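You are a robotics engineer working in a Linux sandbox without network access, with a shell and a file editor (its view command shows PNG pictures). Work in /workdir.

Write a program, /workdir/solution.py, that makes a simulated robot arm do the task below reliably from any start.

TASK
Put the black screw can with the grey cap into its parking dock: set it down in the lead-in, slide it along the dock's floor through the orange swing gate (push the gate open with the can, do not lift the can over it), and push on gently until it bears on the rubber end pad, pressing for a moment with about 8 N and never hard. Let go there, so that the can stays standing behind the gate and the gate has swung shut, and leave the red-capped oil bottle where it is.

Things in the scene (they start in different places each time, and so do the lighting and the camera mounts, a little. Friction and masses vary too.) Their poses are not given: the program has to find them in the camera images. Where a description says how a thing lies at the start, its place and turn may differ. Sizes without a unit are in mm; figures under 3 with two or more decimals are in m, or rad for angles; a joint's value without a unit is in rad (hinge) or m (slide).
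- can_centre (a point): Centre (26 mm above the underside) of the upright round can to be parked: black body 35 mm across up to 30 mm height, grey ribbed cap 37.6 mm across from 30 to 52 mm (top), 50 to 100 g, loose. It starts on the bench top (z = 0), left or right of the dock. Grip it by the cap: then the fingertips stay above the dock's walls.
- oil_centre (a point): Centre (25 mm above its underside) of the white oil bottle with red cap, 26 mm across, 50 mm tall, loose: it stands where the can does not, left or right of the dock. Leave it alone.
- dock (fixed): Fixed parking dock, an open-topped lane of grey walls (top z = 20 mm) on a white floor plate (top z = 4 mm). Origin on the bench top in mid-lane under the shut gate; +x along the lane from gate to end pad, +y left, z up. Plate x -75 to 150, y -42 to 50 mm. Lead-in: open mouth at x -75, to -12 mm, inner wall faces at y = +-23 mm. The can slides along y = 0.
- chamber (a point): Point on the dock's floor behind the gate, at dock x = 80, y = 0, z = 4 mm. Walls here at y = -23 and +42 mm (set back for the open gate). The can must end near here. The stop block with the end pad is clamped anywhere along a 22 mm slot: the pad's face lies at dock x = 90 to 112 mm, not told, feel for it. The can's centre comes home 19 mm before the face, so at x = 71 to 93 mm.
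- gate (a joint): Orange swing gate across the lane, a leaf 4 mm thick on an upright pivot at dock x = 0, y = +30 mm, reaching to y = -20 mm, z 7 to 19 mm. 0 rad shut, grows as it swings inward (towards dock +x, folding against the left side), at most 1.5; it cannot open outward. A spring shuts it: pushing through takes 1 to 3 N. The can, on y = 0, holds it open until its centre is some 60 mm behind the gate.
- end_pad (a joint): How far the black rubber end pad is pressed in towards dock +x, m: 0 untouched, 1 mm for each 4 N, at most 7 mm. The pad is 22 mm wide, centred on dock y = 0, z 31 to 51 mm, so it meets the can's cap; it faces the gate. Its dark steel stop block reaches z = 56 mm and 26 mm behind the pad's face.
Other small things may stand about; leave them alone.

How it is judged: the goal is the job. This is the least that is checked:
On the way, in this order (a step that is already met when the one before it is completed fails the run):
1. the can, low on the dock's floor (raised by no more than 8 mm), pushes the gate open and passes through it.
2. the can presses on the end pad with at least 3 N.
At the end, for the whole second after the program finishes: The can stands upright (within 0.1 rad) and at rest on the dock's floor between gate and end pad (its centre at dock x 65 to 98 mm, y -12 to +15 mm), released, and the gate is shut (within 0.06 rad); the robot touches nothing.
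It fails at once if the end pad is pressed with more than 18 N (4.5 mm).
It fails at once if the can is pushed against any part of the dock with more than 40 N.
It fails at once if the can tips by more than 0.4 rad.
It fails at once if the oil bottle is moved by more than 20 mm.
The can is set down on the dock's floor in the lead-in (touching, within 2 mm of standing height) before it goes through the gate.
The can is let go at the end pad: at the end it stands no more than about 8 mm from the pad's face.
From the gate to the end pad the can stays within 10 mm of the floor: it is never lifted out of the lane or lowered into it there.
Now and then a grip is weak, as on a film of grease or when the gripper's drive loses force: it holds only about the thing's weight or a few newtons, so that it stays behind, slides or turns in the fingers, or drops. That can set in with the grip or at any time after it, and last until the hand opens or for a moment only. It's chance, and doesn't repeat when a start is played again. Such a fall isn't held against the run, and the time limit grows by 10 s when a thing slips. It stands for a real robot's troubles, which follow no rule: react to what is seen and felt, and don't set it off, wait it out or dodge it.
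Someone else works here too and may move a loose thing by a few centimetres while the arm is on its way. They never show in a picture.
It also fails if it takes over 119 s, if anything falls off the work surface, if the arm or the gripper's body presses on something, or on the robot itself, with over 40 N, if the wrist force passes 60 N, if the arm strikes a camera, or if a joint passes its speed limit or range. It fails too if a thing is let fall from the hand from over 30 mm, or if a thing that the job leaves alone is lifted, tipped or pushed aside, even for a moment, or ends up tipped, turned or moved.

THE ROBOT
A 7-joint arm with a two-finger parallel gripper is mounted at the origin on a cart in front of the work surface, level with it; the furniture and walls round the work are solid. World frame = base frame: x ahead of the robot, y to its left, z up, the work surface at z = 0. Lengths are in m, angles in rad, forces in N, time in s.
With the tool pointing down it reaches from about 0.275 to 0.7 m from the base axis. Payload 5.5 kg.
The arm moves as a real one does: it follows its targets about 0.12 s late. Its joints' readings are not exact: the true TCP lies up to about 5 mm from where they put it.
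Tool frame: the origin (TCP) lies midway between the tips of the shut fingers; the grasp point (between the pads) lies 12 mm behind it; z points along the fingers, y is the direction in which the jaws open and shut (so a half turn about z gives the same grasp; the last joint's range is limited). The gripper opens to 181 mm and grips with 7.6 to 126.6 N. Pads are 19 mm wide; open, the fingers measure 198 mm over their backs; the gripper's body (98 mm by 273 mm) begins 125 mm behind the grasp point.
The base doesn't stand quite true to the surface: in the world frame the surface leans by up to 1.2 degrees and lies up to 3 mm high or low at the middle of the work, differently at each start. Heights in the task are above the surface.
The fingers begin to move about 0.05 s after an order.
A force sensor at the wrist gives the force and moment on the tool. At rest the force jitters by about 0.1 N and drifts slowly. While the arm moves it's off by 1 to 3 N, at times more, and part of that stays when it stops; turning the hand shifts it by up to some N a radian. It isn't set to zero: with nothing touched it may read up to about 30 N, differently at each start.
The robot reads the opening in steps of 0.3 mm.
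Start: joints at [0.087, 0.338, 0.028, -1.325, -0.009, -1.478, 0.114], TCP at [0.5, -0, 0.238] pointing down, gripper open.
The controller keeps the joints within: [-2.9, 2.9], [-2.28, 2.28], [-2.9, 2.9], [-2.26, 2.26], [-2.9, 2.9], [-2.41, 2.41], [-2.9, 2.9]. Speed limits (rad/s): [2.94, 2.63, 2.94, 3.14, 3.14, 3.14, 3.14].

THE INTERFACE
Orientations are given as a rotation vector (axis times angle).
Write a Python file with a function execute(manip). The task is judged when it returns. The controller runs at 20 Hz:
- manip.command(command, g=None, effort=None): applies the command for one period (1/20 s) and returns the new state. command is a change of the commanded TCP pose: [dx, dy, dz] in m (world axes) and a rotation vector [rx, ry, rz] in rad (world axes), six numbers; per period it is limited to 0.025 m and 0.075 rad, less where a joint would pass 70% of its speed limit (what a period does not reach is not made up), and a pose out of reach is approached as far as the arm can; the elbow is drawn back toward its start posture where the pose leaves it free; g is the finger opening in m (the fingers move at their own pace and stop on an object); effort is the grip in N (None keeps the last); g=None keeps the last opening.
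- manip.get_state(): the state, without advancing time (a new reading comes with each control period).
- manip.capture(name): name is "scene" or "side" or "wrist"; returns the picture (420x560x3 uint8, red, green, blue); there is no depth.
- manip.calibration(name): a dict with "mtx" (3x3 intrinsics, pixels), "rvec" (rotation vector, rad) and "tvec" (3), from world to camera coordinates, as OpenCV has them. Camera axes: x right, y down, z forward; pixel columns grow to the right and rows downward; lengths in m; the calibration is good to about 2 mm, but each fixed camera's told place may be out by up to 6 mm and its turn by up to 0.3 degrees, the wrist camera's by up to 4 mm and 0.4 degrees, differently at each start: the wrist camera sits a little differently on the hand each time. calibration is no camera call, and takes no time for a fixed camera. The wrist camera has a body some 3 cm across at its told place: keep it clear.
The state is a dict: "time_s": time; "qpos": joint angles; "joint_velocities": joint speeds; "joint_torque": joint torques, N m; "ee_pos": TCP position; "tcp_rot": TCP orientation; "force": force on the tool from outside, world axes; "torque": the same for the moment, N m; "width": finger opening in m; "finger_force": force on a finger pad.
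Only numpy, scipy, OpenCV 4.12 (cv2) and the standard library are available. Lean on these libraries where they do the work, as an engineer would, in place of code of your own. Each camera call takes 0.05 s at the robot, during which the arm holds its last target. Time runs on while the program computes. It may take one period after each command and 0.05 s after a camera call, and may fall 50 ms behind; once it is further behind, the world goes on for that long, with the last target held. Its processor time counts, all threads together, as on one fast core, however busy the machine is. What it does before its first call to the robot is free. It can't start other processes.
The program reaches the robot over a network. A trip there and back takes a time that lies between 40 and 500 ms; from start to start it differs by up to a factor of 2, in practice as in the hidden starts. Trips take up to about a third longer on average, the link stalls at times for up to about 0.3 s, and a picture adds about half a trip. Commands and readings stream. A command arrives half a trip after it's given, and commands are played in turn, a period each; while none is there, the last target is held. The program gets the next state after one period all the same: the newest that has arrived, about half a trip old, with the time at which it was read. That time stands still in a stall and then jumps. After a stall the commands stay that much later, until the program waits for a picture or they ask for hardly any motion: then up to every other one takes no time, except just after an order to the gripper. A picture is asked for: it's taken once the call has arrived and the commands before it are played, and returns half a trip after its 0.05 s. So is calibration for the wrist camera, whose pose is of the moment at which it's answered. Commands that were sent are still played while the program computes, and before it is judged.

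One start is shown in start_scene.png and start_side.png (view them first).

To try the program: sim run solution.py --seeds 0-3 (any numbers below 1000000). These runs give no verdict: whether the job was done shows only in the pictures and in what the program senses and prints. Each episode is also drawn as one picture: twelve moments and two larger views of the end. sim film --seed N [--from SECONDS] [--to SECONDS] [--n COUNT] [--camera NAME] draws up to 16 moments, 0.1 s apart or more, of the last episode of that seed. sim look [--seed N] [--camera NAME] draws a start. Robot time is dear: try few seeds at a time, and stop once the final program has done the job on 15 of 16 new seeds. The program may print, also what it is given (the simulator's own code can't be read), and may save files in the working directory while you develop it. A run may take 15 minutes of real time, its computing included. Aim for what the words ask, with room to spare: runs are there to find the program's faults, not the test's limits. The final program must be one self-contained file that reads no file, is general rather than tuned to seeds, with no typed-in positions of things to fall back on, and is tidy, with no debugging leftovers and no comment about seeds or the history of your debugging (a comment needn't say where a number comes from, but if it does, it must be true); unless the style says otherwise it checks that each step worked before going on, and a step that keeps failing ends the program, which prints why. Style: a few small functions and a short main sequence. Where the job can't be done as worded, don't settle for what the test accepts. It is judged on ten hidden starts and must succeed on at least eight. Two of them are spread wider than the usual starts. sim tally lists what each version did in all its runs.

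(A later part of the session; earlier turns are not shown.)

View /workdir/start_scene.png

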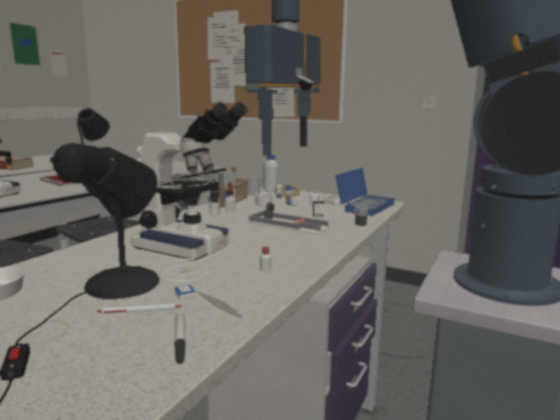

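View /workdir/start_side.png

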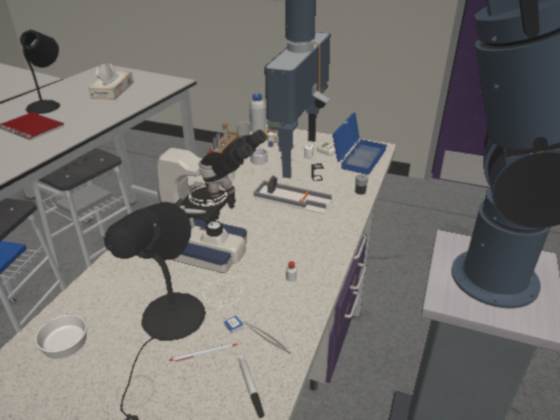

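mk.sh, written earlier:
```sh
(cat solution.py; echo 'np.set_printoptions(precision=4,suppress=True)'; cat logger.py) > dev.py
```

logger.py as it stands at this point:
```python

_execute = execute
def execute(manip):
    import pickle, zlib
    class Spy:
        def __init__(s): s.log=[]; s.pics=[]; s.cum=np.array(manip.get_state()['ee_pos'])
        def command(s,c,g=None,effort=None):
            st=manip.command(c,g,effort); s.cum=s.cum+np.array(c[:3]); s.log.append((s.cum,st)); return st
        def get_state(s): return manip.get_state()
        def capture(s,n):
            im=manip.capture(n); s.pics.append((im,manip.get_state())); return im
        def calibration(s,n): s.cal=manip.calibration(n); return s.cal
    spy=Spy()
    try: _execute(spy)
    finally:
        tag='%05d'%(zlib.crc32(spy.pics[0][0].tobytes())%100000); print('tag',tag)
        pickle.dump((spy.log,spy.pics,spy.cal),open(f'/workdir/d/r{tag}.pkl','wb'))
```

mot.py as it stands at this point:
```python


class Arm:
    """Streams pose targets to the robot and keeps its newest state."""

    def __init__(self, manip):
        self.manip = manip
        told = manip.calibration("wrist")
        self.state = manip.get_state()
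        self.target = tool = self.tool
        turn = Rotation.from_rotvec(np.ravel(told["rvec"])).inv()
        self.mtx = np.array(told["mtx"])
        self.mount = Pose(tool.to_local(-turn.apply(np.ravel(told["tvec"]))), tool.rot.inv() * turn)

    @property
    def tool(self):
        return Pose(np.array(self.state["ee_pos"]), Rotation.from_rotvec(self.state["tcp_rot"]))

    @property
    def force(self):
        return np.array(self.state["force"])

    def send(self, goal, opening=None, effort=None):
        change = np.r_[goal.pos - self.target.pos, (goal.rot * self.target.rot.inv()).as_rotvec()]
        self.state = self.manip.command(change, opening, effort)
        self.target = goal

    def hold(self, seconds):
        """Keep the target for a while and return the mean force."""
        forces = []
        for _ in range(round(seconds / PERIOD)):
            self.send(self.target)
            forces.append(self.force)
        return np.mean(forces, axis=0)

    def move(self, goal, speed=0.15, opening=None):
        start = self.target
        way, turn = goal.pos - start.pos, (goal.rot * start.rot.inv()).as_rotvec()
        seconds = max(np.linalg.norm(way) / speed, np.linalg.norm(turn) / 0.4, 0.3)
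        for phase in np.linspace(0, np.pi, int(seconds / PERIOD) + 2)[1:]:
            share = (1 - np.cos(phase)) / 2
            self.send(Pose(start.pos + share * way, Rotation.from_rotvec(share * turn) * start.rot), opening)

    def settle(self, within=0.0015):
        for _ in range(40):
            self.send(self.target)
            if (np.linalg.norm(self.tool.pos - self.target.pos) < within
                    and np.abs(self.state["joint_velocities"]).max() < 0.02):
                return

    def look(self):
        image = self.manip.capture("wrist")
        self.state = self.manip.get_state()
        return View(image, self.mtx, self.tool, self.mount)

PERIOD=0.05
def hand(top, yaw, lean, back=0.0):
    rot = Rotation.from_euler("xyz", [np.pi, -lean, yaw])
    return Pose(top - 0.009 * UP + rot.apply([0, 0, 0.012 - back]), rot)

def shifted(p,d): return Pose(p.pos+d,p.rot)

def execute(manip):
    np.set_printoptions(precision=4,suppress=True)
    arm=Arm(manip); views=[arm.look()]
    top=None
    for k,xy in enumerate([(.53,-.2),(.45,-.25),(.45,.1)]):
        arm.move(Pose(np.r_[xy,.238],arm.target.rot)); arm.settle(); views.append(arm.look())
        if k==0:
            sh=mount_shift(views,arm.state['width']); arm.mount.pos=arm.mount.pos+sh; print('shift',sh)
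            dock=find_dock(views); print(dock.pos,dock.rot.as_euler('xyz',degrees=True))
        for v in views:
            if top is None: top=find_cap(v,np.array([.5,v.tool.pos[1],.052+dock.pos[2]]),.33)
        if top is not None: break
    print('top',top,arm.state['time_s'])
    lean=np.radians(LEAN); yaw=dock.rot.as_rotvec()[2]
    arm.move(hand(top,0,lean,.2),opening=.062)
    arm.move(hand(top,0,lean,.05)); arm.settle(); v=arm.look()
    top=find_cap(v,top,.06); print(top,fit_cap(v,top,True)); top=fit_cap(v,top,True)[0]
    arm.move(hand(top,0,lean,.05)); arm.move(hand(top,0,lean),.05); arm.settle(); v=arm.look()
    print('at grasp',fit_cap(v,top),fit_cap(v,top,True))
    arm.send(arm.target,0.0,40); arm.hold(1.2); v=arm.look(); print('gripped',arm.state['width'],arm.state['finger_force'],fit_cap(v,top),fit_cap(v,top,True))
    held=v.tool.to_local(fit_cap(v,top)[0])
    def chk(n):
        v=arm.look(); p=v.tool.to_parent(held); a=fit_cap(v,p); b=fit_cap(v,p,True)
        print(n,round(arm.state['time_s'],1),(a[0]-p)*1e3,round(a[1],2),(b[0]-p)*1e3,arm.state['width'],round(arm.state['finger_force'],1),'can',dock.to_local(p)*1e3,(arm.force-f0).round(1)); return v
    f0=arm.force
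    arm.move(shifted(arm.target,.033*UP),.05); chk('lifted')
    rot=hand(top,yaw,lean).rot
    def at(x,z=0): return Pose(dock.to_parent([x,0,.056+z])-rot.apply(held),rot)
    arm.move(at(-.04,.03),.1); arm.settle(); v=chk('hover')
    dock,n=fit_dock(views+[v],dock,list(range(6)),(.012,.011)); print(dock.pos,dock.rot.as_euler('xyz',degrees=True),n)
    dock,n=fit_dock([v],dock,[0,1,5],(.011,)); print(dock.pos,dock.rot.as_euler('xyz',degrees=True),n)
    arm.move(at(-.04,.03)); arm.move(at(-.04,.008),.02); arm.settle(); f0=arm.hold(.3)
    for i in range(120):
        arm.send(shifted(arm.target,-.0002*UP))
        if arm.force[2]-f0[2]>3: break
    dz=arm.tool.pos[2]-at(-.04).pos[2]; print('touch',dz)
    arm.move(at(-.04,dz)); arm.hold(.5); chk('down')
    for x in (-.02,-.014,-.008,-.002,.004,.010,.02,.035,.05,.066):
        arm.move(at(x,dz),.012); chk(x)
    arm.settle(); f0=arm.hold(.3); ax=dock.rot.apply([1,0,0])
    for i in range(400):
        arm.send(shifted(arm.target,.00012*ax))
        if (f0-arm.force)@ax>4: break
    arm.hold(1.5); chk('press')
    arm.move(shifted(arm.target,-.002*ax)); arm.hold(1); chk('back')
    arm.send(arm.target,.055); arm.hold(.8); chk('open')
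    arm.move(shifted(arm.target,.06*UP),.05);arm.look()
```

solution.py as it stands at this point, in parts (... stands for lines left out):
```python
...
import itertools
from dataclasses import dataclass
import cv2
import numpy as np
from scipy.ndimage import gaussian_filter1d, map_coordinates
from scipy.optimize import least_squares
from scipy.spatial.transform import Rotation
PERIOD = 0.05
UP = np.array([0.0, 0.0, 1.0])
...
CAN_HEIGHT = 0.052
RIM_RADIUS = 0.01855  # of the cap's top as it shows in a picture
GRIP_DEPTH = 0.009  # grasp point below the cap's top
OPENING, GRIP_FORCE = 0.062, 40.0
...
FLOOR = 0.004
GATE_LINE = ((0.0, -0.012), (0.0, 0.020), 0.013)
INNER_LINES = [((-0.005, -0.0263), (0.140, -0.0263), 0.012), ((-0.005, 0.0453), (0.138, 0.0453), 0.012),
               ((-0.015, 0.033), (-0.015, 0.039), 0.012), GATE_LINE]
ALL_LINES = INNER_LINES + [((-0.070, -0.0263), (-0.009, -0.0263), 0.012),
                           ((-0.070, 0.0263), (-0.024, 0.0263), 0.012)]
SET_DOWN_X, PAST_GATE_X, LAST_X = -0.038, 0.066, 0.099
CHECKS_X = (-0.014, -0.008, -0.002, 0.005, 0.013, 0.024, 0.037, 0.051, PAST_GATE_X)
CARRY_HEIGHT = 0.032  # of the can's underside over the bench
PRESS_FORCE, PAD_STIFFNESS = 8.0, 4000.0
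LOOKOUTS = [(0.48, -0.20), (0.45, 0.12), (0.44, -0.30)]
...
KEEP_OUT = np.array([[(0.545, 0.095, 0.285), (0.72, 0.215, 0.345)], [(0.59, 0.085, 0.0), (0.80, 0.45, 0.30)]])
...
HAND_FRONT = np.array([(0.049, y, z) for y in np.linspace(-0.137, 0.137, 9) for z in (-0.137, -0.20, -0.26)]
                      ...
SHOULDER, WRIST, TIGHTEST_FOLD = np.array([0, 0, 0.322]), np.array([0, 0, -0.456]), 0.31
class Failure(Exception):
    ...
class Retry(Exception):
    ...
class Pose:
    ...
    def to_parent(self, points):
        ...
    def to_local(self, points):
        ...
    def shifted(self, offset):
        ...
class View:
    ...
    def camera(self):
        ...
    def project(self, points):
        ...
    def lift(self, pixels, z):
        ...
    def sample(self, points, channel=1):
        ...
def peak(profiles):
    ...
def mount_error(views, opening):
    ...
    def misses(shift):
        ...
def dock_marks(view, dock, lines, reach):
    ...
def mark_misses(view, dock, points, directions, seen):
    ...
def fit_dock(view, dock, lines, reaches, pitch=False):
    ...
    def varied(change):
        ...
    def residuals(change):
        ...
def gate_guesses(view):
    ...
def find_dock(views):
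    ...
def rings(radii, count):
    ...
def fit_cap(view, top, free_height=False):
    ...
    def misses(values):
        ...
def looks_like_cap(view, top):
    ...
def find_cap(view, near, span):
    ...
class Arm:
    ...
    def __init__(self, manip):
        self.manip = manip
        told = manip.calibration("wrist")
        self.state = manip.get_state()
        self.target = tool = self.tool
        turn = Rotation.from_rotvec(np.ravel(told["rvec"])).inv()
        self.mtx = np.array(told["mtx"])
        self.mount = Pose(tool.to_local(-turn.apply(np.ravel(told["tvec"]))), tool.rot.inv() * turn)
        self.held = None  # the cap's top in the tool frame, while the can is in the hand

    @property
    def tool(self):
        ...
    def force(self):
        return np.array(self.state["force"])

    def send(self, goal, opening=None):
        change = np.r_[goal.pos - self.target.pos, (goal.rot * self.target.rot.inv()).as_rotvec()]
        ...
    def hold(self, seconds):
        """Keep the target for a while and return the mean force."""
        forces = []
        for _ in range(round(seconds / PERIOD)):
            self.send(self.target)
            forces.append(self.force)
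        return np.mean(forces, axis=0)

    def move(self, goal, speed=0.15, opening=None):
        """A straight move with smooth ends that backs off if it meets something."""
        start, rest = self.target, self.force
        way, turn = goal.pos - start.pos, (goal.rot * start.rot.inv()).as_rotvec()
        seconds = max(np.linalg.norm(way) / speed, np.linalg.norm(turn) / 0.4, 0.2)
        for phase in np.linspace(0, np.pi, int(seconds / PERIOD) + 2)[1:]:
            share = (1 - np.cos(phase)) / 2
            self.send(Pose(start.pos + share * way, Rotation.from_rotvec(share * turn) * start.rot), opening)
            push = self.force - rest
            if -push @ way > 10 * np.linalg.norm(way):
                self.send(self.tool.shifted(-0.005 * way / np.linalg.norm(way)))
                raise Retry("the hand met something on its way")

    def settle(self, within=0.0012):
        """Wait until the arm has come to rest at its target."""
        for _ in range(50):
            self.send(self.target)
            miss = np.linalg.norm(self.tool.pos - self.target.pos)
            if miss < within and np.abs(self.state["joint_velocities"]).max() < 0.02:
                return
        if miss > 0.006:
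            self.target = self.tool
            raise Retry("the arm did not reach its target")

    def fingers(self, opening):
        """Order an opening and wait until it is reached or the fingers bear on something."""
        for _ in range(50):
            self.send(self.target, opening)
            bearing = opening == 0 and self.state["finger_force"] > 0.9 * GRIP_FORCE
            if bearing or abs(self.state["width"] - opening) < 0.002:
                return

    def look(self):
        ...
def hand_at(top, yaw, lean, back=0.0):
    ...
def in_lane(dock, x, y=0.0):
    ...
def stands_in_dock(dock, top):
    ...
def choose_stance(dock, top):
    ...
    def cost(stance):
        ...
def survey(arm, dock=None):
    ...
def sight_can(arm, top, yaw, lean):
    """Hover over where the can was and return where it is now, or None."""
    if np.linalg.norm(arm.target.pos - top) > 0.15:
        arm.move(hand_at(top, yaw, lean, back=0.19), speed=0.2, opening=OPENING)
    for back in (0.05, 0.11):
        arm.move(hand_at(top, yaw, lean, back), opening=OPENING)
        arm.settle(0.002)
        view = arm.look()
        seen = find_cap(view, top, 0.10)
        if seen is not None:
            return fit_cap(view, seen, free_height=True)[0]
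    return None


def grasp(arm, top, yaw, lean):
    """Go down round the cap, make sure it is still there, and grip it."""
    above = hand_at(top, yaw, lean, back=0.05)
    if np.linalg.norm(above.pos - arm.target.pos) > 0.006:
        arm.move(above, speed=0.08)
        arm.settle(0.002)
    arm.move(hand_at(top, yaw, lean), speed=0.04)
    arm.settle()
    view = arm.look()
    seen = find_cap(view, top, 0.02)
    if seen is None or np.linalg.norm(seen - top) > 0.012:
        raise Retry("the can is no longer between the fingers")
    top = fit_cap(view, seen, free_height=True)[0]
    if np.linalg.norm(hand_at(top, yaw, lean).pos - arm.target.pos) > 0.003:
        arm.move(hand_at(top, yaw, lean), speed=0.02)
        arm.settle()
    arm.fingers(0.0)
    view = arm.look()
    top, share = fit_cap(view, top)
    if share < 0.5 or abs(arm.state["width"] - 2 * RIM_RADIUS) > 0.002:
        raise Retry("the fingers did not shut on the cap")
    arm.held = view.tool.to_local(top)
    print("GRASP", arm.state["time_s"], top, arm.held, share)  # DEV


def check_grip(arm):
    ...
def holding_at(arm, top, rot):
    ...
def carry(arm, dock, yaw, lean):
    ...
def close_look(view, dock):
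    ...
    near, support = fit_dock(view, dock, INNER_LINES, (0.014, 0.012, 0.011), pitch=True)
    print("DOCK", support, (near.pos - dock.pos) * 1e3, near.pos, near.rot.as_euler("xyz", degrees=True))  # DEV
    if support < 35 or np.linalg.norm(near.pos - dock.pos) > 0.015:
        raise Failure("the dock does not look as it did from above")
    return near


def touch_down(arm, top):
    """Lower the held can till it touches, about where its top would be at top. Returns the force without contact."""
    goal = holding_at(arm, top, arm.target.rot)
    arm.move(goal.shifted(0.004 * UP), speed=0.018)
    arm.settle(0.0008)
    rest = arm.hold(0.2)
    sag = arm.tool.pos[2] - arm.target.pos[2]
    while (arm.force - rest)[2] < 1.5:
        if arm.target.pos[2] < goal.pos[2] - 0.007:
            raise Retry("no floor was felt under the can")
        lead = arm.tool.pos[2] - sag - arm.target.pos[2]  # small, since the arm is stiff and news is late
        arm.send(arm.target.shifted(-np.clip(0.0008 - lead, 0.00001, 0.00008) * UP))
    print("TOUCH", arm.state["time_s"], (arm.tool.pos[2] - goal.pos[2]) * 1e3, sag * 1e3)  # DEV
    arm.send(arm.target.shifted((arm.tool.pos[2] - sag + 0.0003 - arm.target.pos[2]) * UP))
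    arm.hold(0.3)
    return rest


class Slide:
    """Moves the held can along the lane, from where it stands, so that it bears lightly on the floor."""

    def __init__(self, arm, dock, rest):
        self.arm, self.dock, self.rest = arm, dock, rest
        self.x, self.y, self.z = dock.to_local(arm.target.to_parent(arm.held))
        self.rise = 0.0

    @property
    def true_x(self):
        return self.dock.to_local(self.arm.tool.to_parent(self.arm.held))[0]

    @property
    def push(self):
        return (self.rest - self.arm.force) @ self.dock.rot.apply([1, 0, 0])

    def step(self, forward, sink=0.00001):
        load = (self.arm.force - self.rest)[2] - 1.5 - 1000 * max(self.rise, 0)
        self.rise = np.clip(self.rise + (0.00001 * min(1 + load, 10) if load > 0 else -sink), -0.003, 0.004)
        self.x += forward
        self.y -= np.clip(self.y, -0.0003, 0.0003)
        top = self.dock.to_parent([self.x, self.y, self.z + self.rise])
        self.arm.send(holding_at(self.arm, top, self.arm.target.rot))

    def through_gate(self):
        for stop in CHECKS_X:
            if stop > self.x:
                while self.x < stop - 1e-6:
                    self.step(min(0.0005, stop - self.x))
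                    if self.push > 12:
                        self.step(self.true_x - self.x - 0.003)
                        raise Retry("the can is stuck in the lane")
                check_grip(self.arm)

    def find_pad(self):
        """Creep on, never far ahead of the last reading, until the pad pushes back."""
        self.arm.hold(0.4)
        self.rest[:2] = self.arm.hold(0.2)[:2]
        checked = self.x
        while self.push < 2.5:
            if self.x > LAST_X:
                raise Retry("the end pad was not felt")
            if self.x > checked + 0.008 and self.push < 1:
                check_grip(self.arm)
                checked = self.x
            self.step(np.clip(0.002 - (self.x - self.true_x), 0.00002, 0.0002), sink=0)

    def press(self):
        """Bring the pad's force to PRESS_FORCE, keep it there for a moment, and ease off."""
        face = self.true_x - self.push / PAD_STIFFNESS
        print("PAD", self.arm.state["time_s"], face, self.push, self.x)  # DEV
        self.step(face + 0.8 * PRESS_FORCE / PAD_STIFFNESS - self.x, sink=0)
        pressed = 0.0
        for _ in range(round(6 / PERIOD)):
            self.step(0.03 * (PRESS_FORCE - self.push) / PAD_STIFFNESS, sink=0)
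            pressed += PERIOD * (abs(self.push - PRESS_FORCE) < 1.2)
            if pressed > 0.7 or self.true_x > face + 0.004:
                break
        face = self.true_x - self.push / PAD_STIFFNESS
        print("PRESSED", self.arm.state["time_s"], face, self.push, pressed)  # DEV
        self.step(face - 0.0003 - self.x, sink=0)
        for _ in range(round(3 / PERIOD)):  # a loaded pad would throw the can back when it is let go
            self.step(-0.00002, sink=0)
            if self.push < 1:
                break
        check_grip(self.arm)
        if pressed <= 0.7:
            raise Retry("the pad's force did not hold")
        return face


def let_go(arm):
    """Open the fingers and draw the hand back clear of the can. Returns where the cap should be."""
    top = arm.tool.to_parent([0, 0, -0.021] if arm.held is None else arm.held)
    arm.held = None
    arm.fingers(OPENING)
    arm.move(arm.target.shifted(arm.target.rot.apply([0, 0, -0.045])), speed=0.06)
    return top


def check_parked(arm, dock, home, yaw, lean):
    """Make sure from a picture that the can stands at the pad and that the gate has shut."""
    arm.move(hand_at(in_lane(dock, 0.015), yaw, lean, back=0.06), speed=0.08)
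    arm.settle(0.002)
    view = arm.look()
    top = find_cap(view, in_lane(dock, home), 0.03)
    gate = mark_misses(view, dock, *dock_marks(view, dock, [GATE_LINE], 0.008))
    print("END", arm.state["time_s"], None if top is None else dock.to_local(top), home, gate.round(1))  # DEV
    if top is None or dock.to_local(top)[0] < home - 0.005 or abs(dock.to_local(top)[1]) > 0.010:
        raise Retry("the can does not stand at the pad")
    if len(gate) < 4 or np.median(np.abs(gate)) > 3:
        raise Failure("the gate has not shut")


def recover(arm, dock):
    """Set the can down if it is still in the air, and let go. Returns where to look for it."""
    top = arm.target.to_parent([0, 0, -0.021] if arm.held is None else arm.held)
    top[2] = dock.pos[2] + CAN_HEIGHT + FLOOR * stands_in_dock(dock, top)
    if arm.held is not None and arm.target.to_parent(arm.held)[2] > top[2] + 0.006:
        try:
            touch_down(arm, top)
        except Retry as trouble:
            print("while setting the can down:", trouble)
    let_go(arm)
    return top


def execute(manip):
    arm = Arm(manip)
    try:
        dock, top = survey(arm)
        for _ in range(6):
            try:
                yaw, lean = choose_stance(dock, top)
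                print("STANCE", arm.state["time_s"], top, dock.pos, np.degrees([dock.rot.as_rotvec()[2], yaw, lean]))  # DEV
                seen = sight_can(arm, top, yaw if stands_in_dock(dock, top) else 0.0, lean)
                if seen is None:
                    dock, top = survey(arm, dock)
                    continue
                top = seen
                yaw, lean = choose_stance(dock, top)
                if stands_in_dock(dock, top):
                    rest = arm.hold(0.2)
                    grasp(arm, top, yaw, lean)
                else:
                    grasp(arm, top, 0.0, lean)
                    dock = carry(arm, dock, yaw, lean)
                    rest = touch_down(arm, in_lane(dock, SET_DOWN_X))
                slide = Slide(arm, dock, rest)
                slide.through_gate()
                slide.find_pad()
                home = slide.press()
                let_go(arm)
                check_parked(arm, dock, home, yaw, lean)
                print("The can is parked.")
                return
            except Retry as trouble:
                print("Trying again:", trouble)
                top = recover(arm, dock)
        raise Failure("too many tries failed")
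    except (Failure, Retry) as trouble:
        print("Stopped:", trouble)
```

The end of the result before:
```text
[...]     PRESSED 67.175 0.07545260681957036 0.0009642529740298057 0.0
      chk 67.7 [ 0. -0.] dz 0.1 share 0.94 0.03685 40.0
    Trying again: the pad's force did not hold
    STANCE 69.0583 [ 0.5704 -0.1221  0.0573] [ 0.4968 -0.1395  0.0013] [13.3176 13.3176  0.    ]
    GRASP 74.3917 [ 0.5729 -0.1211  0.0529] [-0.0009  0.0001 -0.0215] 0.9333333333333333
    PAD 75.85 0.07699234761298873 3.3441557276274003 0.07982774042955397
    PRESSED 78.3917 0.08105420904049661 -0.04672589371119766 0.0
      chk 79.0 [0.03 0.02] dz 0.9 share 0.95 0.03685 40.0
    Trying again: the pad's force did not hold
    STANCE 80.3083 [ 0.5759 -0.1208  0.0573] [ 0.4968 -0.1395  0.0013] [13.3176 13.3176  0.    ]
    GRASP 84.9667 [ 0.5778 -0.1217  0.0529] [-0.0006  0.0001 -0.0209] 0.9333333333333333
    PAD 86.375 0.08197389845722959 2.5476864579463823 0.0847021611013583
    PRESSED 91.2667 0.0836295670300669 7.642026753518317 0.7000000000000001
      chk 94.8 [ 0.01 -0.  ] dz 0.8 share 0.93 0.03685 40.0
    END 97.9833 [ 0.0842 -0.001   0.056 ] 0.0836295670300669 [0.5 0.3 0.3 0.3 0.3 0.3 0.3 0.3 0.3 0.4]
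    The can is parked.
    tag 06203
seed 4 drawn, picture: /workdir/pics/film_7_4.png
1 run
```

```bash
cd /workdir; cat > plot.py <<'E'
import pickle,sys,numpy as np,cv2
from scipy.spatial.transform import Rotation as R
def panel(t,Y,lim,name,a,b,W=1800,H=190):
    im=np.full((H,W,3),255,'u1'); X=lambda t:((t-a)/(b-a)*W).astype(int); Yf=lambda y:(H-(np.asarray(y)-lim[0])/(lim[1]-lim[0])*H).astype(int)
    for s in np.arange(np.ceil(a),b,1 if b-a<40 else 5): x=int(X(s)); cv2.line(im,(x,0),(x,H),(225,)*3); cv2.putText(im,'%d'%s,(x,H-3),0,.4,(0,0,0))
    for y in np.arange(lim[0],lim[1],lim[2]): v=int(Yf(y)); cv2.line(im,(0,v),(W,v),(225 if y else 120,)*3); cv2.putText(im,'%g'%y,(0,v),0,.4,(0,0,0))
    for y,c in zip(Y.T,[(0,0,255),(0,160,0),(255,0,0)]): cv2.polylines(im,[np.c_[X(t),Yf(y)].astype('i4')],False,c,1,cv2.LINE_AA)
    cv2.putText(im,name,(40,15),0,.5,(0,0,0)); im[0]=0; return im
out=[]
for arg in sys.argv[1:]:
    tag,a,b=arg.split(':'); a=float(a); b=float(b)
    log,pics,cal=pickle.load(open(f'd/r{tag}.pkl','rb'))
    t=np.array([s['time_s'] for c,s in log]); C=np.array([c for c,s in log]); P=np.array([s['ee_pos'] for c,s in log]); F=np.array([s['force'] for c,s in log])
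    F=F-np.median(F[t<8],0)
    out+=[panel(t,F,(-12,24,4),tag+' force xyz=rgb',a,b,H=240),panel(t,(P-C)*1e3,(-4,4,1),'ee-cmd',a,b)]
    z=P[np.searchsorted(t,(a+b)/2).clip(0,len(t)-1),2]
    out+=[panel(t,np.c_[C[:,2]-z,0*t-1,P[:,2]-z]*1e3,(-3,4,1),'z cmd(r) ee(b)',a,b,H=130)]
cv2.imwrite('m1.png',np.vstack(out))
E
python3 plot.py 63769:8:27 63769:32:78 06203:20:58
```

View /workdir/m1.png

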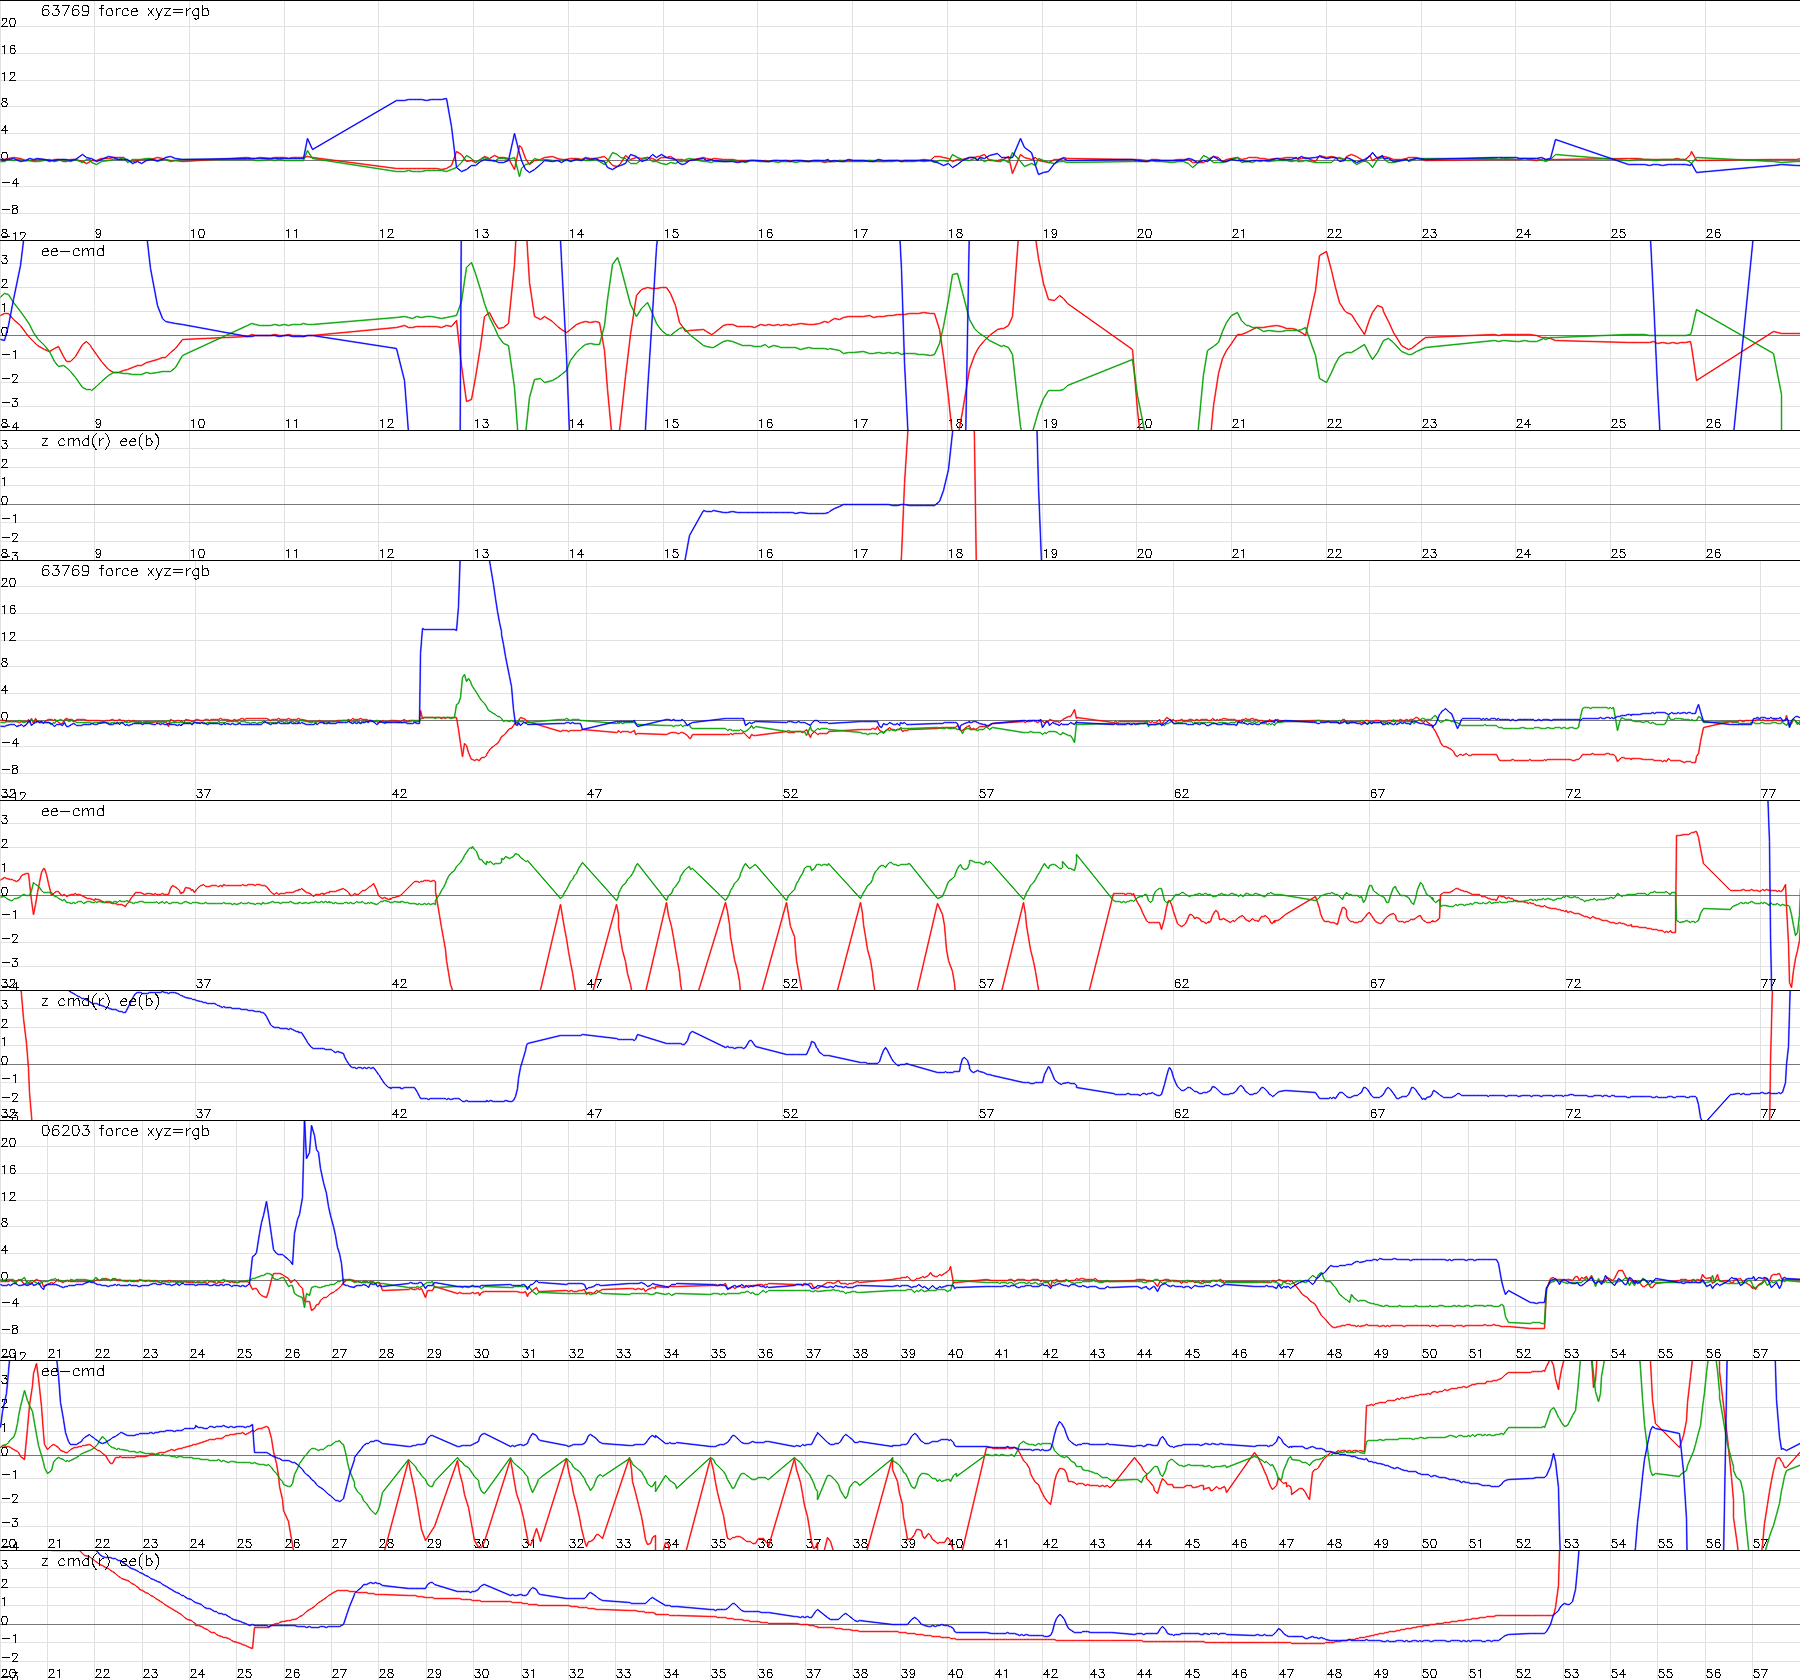

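```bash
cd /workdir; python3 - <<'E'
s=open('solution.py').read()
def rep(a,b):
    global s
    assert s.count(a)==1,a
    s=s.replace(a,b)
def between(a,b,new):
    global s
    i=s.index(a); j=s.index(b,i); s=s[:i]+new+s[j:]
rep('''while the can is in the hand
''','''while the can is in the hand
        self.rest = np.array(self.state["force"])  # what the sensor reads with nothing touched
''')
rep('''        return np.array(self.state["force"])

    def send(self, goal, opening=None):
''','''        return np.array(self.state["force"]) - self.rest

    def send(self, goal, opening=None):
        way = goal.pos - self.target.pos
        goal = Pose(self.target.pos + way / max(np.linalg.norm(way) / 0.02, 1), goal.rot)
''')
rep('''        return np.mean(forces, axis=0)
''','''        return np.mean(forces, axis=0)

    def tare(self):
        self.rest += self.hold(0.2)
''')
rep("start, rest = self.target, self.force","start = self.target")
rep('''            push = self.force - rest
            if -push @ way''','''            if -self.force @ way''')
rep("within=0.0012","within=0.0015")
rep('''        for _ in range(50):
            self.send(self.target)
''','''        for _ in range(30):
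            self.send(self.target)
''')
rep('''        arm.settle(0.002)
        view = arm.look()
        seen = find_cap(view, top, 0.10)''','''        arm.settle(0.002)
        view = arm.look()
        arm.rest += arm.force
        seen = find_cap(view, top, 0.10)''')
between("def touch_down","def let_go",'''def touch_down(arm, top):
    """Lower the held can until it touches, which should be about when its top is at top."""
    goal = holding_at(arm, top, arm.target.rot)
    arm.move(goal.shifted(0.0035 * UP), speed=0.018)
    arm.settle()
    arm.tare()
    while arm.force[2] < 1.5:
        if arm.target.pos[2] < goal.pos[2] - 0.008:
            raise Retry("no floor was felt under the can")
        lead = arm.tool.pos[2] - arm.target.pos[2]  # kept small: the arm is stiff and its news is late
        arm.send(arm.target.shifted(-np.clip(0.0013 - lead, 0.00002, 0.0001) * UP))
    print("TOUCH", arm.state["time_s"], (arm.tool.pos[2] - goal.pos[2]) * 1e3)  # DEV
    arm.send(arm.target.shifted((arm.tool.pos[2] - arm.target.pos[2]) * UP))


class Slide:
    """Moves the held can along the lane from where it stands, bearing no more than lightly on the floor."""

    def __init__(self, arm, dock):
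        self.arm, self.dock = arm, dock
        self.goal = dock.to_local(arm.target.to_parent(arm.held))
        self.floor = self.place[2]

    @property
    def place(self):
        return self.dock.to_local(self.arm.tool.to_parent(self.arm.held))

    @property
    def push(self):
        return -self.arm.force @ self.dock.rot.apply([1, 0, 0])

    def step(self, forward=0.0, up=0.0):
        self.goal += forward, -np.clip(self.goal[1], -0.0002, 0.0002), up
        self.goal[2] = np.clip(self.goal[2], self.floor - 0.003, self.floor + 0.004)
        self.arm.send(holding_at(self.arm, self.dock.to_parent(self.goal), self.arm.target.rot))

    def ease_off_floor(self):
        """Take the load off first: a start under load digs the can into the floor."""
        self.step(up=0.0006)
        self.arm.hold(0.4)
        for _ in range(40):
            if self.arm.force[2] < 1.5:
                return
            self.step(up=0.0001)
        raise Retry("the can would not ease off the floor")

    def follow_floor(self, sink):
        """How far to rise in this period: up while the floor pushes, slowly down otherwise."""
        load, gap = self.arm.force[2] - 1.5, self.place[2] - self.floor
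        if load > 0:
            self.floor = self.place[2]
            return 0.000006 * min(3 + load, 15)
        return -sink * (3 if gap > 0.0008 else 1)

    def through_gate(self):
        for stop in CHECKS_X:
            speed = 0.0
            while self.goal[0] < stop - 1e-6:
                speed = min(speed + 0.0001, 0.0005, stop - self.goal[0])
                self.step(speed, self.follow_floor(sink=0.00001))
                if self.push > 12:
                    self.step(self.place[0] - self.goal[0] - 0.003)
                    raise Retry("the can is stuck in the lane")
            if speed:
                check_grip(self.arm)

    def press(self):
        """Creep on until the pad pushes back with PRESS_FORCE for a moment. Returns where the can meets it."""
        checked, pressed, met = self.goal[0], 0.0, None
        if self.goal[0] < PAST_GATE_X + 0.001:
            self.arm.hold(0.2)
            self.arm.rest[:2] += self.arm.hold(0.2)[:2] * (self.arm.force[2] < 1.5)
        while pressed < 0.6:
            x, push = self.place[0], self.push
            if push > 3 and met is None:
                met = x
            if x > LAST_X or self.goal[0] > x + 0.006 or x > (met or x) + 0.0035:
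                self.back_off(x - max(push, 0) / PAD_STIFFNESS)
                raise Retry("the pad did not push back as it should")
            if x > checked + 0.007 and push < 1:
                check_grip(self.arm)
                checked = x
            if push > PRESS_FORCE - 0.8:
                pressed += PERIOD
                self.step(-0.0001 * (push > PRESS_FORCE + 3))
            else:  # aim no further than the force allows, however late the reading, and edge on if the arm sticks
                short = x + (PRESS_FORCE - push) / PAD_STIFFNESS - self.goal[0]
                self.step(np.clip(short, 0.00004, 0.0002), self.follow_floor(sink=0) if push < 3 else 0)
        print("PRESSED", self.arm.state["time_s"], met, x, push)  # DEV
        home = x - push / PAD_STIFFNESS
        self.back_off(home)
        return home

    def back_off(self, home):
        """Unload the pad, which would throw the can back once let go, and stop just short of it."""
        for _ in range(40):
            self.step(max(-0.0004, home - 0.004 - self.goal[0]))
            if self.push < 1.5 and self.place[0] < home + 0.0005:
                break
        while self.goal[0] < home - 0.0015:
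            self.step(0.0003)
        self.arm.hold(0.3)
        check_grip(self.arm)
        print("BACKED", self.place, self.arm.force, self.floor)  # DEV


''')
rep('''                    rest = arm.hold(0.2)
''','')
rep("rest = touch_down","touch_down")
rep('''Slide(arm, dock, rest)
''','''Slide(arm, dock)
                slide.ease_off_floor()
''')
rep('''                slide.find_pad()
''','')
open('solution.py','w').write(s)
E
sh mk.sh; sim run dev.py --seeds 1; sim run dev.py --seeds 4; python3 plot.py 63769:20:65 06203:20:65
```

View /workdir/m1.png

```text
seed 1: ran (80.36 s, 0.23 s of it while the program computed)
  peaks (forces smoothed over 0.04 s; joint_speed as a share of its limit): {'wrist_N': 24.14, 'joint_speed': 0.2}
  printed:
    STANCE 4.175 [ 0.389  -0.3159  0.0447] [ 0.5861 -0.1189 -0.0073] [-15.8432 -15.8432   0.    ]
    GRASP 12.4417 [ 0.3907 -0.3164  0.0505] [ 0.0002  0.0001 -0.0209] 0.9416666666666667
      chk 14.0 [ 0.08 -0.02] dz -3.9 share 0.71 0.03685 40.0
      chk 16.0 [ 0.05 -0.01] dz -2.8 share 0.78 0.03685 40.0
      chk 19.6 [0.04 0.  ] dz -1.2 share 0.91 0.03685 40.0
    DOCK 73 [-0.8393 -1.0317  4.2075] [ 0.5853 -0.12   -0.0031] [ -0.0033   0.9355 -16.2804]
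    TOUCH 26.8 -1.9695738496500748
    Trying again: the can would not ease off the floor
    STANCE 30.7667 [ 0.5498 -0.1096  0.0529] [ 0.5853 -0.12   -0.0031] [-16.28 -16.28   0.  ]
    GRASP 36.5417 [ 0.5482 -0.11    0.0499] [-0.0005  0.0001 -0.0224] 0.9416666666666667
    Trying again: the can would not ease off the floor
    STANCE 40.45 [ 0.5484 -0.1092  0.0529] [ 0.5853 -0.12   -0.0031] [-16.28 -16.28   0.  ]
    GRASP 46.2083 [ 0.5472 -0.109   0.0506] [ 0.      0.0001 -0.023 ] 0.925
      chk 50.5 [ 0.14 -0.03] dz -0.5 share 0.92 0.03685 40.0
      chk 51.8 [ 0.15 -0.03] dz -0.5 share 0.92 0.03685 40.0
      chk 53.3 [ 0.16 -0.04] dz -0.5 share 0.92 0.03685 40.0
      chk 54.8 [ 0.16 -0.04] dz -0.6 share 0.92 0.03685 40.0
      chk 56.4 [ 0.15 -0.05] dz -0.8 share 0.93 0.03685 40.0
      chk 58.3 [ 0.12 -0.04] dz -0.8 share 0.93 0.03685 40.0
      chk 60.5 [ 0.14 -0.05] dz -0.8 share 0.93 0.03685 40.0
      chk 62.8 [ 0.11 -0.05] dz -1.1 share 0.93 0.03685 40.0
      chk 65.1 [ 0.11 -0.05] dz -1.1 share 0.92 0.03685 40.0
      chk 68.7 [ 0.12 -0.05] dz -1.1 share 0.92 0.03685 40.0
    PRESSED 72.0167 0.07904328506395995 0.08026967935306757 8.093338634143368
      chk 74.8 [ 0.13 -0.05] dz -1.0 share 0.92 0.03685 40.0
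    BACKED [ 0.0777 -0.0006  0.0531] [-0.0596 -0.351  -0.8392] 0.0529469923339474
    END 78.7833 [0.0786 0.0001 0.056 ] 0.07824634469453173 [-0.6 -0.6 -0.6 -0.6 -0.6 -0.6 -0.7 -0.7 -0.7 -0.8]
    The can is parked.
    tag 63769
seed 1 drawn, picture: /workdir/pics/film_8_1.png
1 run
seed 4: ran (71.64 s, 0.23 s of it while the program computed)
  peaks (forces smoothed over 0.04 s; joint_speed as a share of its limit): {'wrist_N': 16.93, 'joint_speed': 0.32}
  printed:
    STANCE 3.625 [0.4964 0.0752 0.0506] [ 0.4972 -0.1362 -0.0014] [13.4512 13.4512 18.    ]
    GRASP 12.4417 [0.4956 0.0742 0.0522] [ 0.0023 -0.     -0.0194] 0.9333333333333333
      chk 13.7 [ 0.01 -0.01] dz -0.6 share 0.93 0.03685 40.0
      chk 15.6 [0.04 0.03] dz -0.7 share 0.93 0.03685 40.0
      chk 17.8 [0.02 0.02] dz -1.4 share 0.93 0.03685 40.0
    DOCK 78 [-0.2658 -3.1777  2.6371] [ 0.497  -0.1394  0.0013] [-0.0007  0.5579 13.306 ]
    TOUCH 21.9333 0.11969438614069239
      chk 26.9 [0.11 0.07] dz -1.3 share 0.78 0.03685 40.0
      chk 28.1 [0.1  0.08] dz -1.2 share 0.78 0.03685 40.0
      chk 29.3 [0.13 0.12] dz -0.5 share 0.82 0.03685 40.0
      chk 30.6 [0.1  0.12] dz -0.8 share 0.85 0.03685 40.0
      chk 31.9 [0.07 0.1 ] dz -1.1 share 0.83 0.03685 40.0
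      chk 33.7 [0.05 0.08] dz -1.2 share 0.87 0.03685 40.0
      chk 35.7 [0.03 0.03] dz -1.1 share 0.91 0.03685 40.0
      chk 37.8 [0.02 0.01] dz -1.2 share 0.92 0.03685 40.0
      chk 39.9 [0.01 0.03] dz -1.2 share 0.93 0.03685 40.0
      chk 43.0 [0.01 0.03] dz -1.2 share 0.93 0.03685 40.0
      chk 45.2 [0.05 0.03] dz -1.0 share 0.82 0.03685 40.0
    PRESSED 47.9667 0.0849632046664142 0.08648298848854777 8.342275532539245
      chk 50.4 [0.03 0.04] dz -1.2 share 0.86 0.03685 40.0
    BACKED [ 0.0833 -0.0005  0.0567] [ 0.1475 -0.0687 -0.7762] 0.055608519521724
    END 53.5833 None 0.08439741960541296 [0.1 0.1 0.1 0.1 0.1 0.  0.  0.1 0.1 0.1]
    Trying again: the can does not stand at the pad
    STANCE 54.4333 [ 0.4914 -0.1408  0.0573] [ 0.497  -0.1394  0.0013] [13.3059 13.3059  0.    ]
    GRASP 61.1583 [ 0.5777 -0.1225  0.0531] [-0.0016  0.     -0.0193] 0.925
    PRESSED 64.7167 0.0841444828346904 0.08540866031734236 7.69005437723556
      chk 67.0 [-0.   -0.02] dz 0.4 share 0.93 0.03685 40.0
    BACKED [ 0.0819 -0.0006  0.0549] [ 0.1377 -0.1736 -0.5915] 0.0526658171599795
    END 70.15 [ 0.0836 -0.0013  0.056 ] 0.08348614672303346 [0.3 0.3 0.2 0.2 0.3 0.3 0.2 0.3 0.3 0.3]
    The can is parked.
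    tag 06203
seed 4 drawn, picture: /workdir/pics/film_9_4.png
1 run
```

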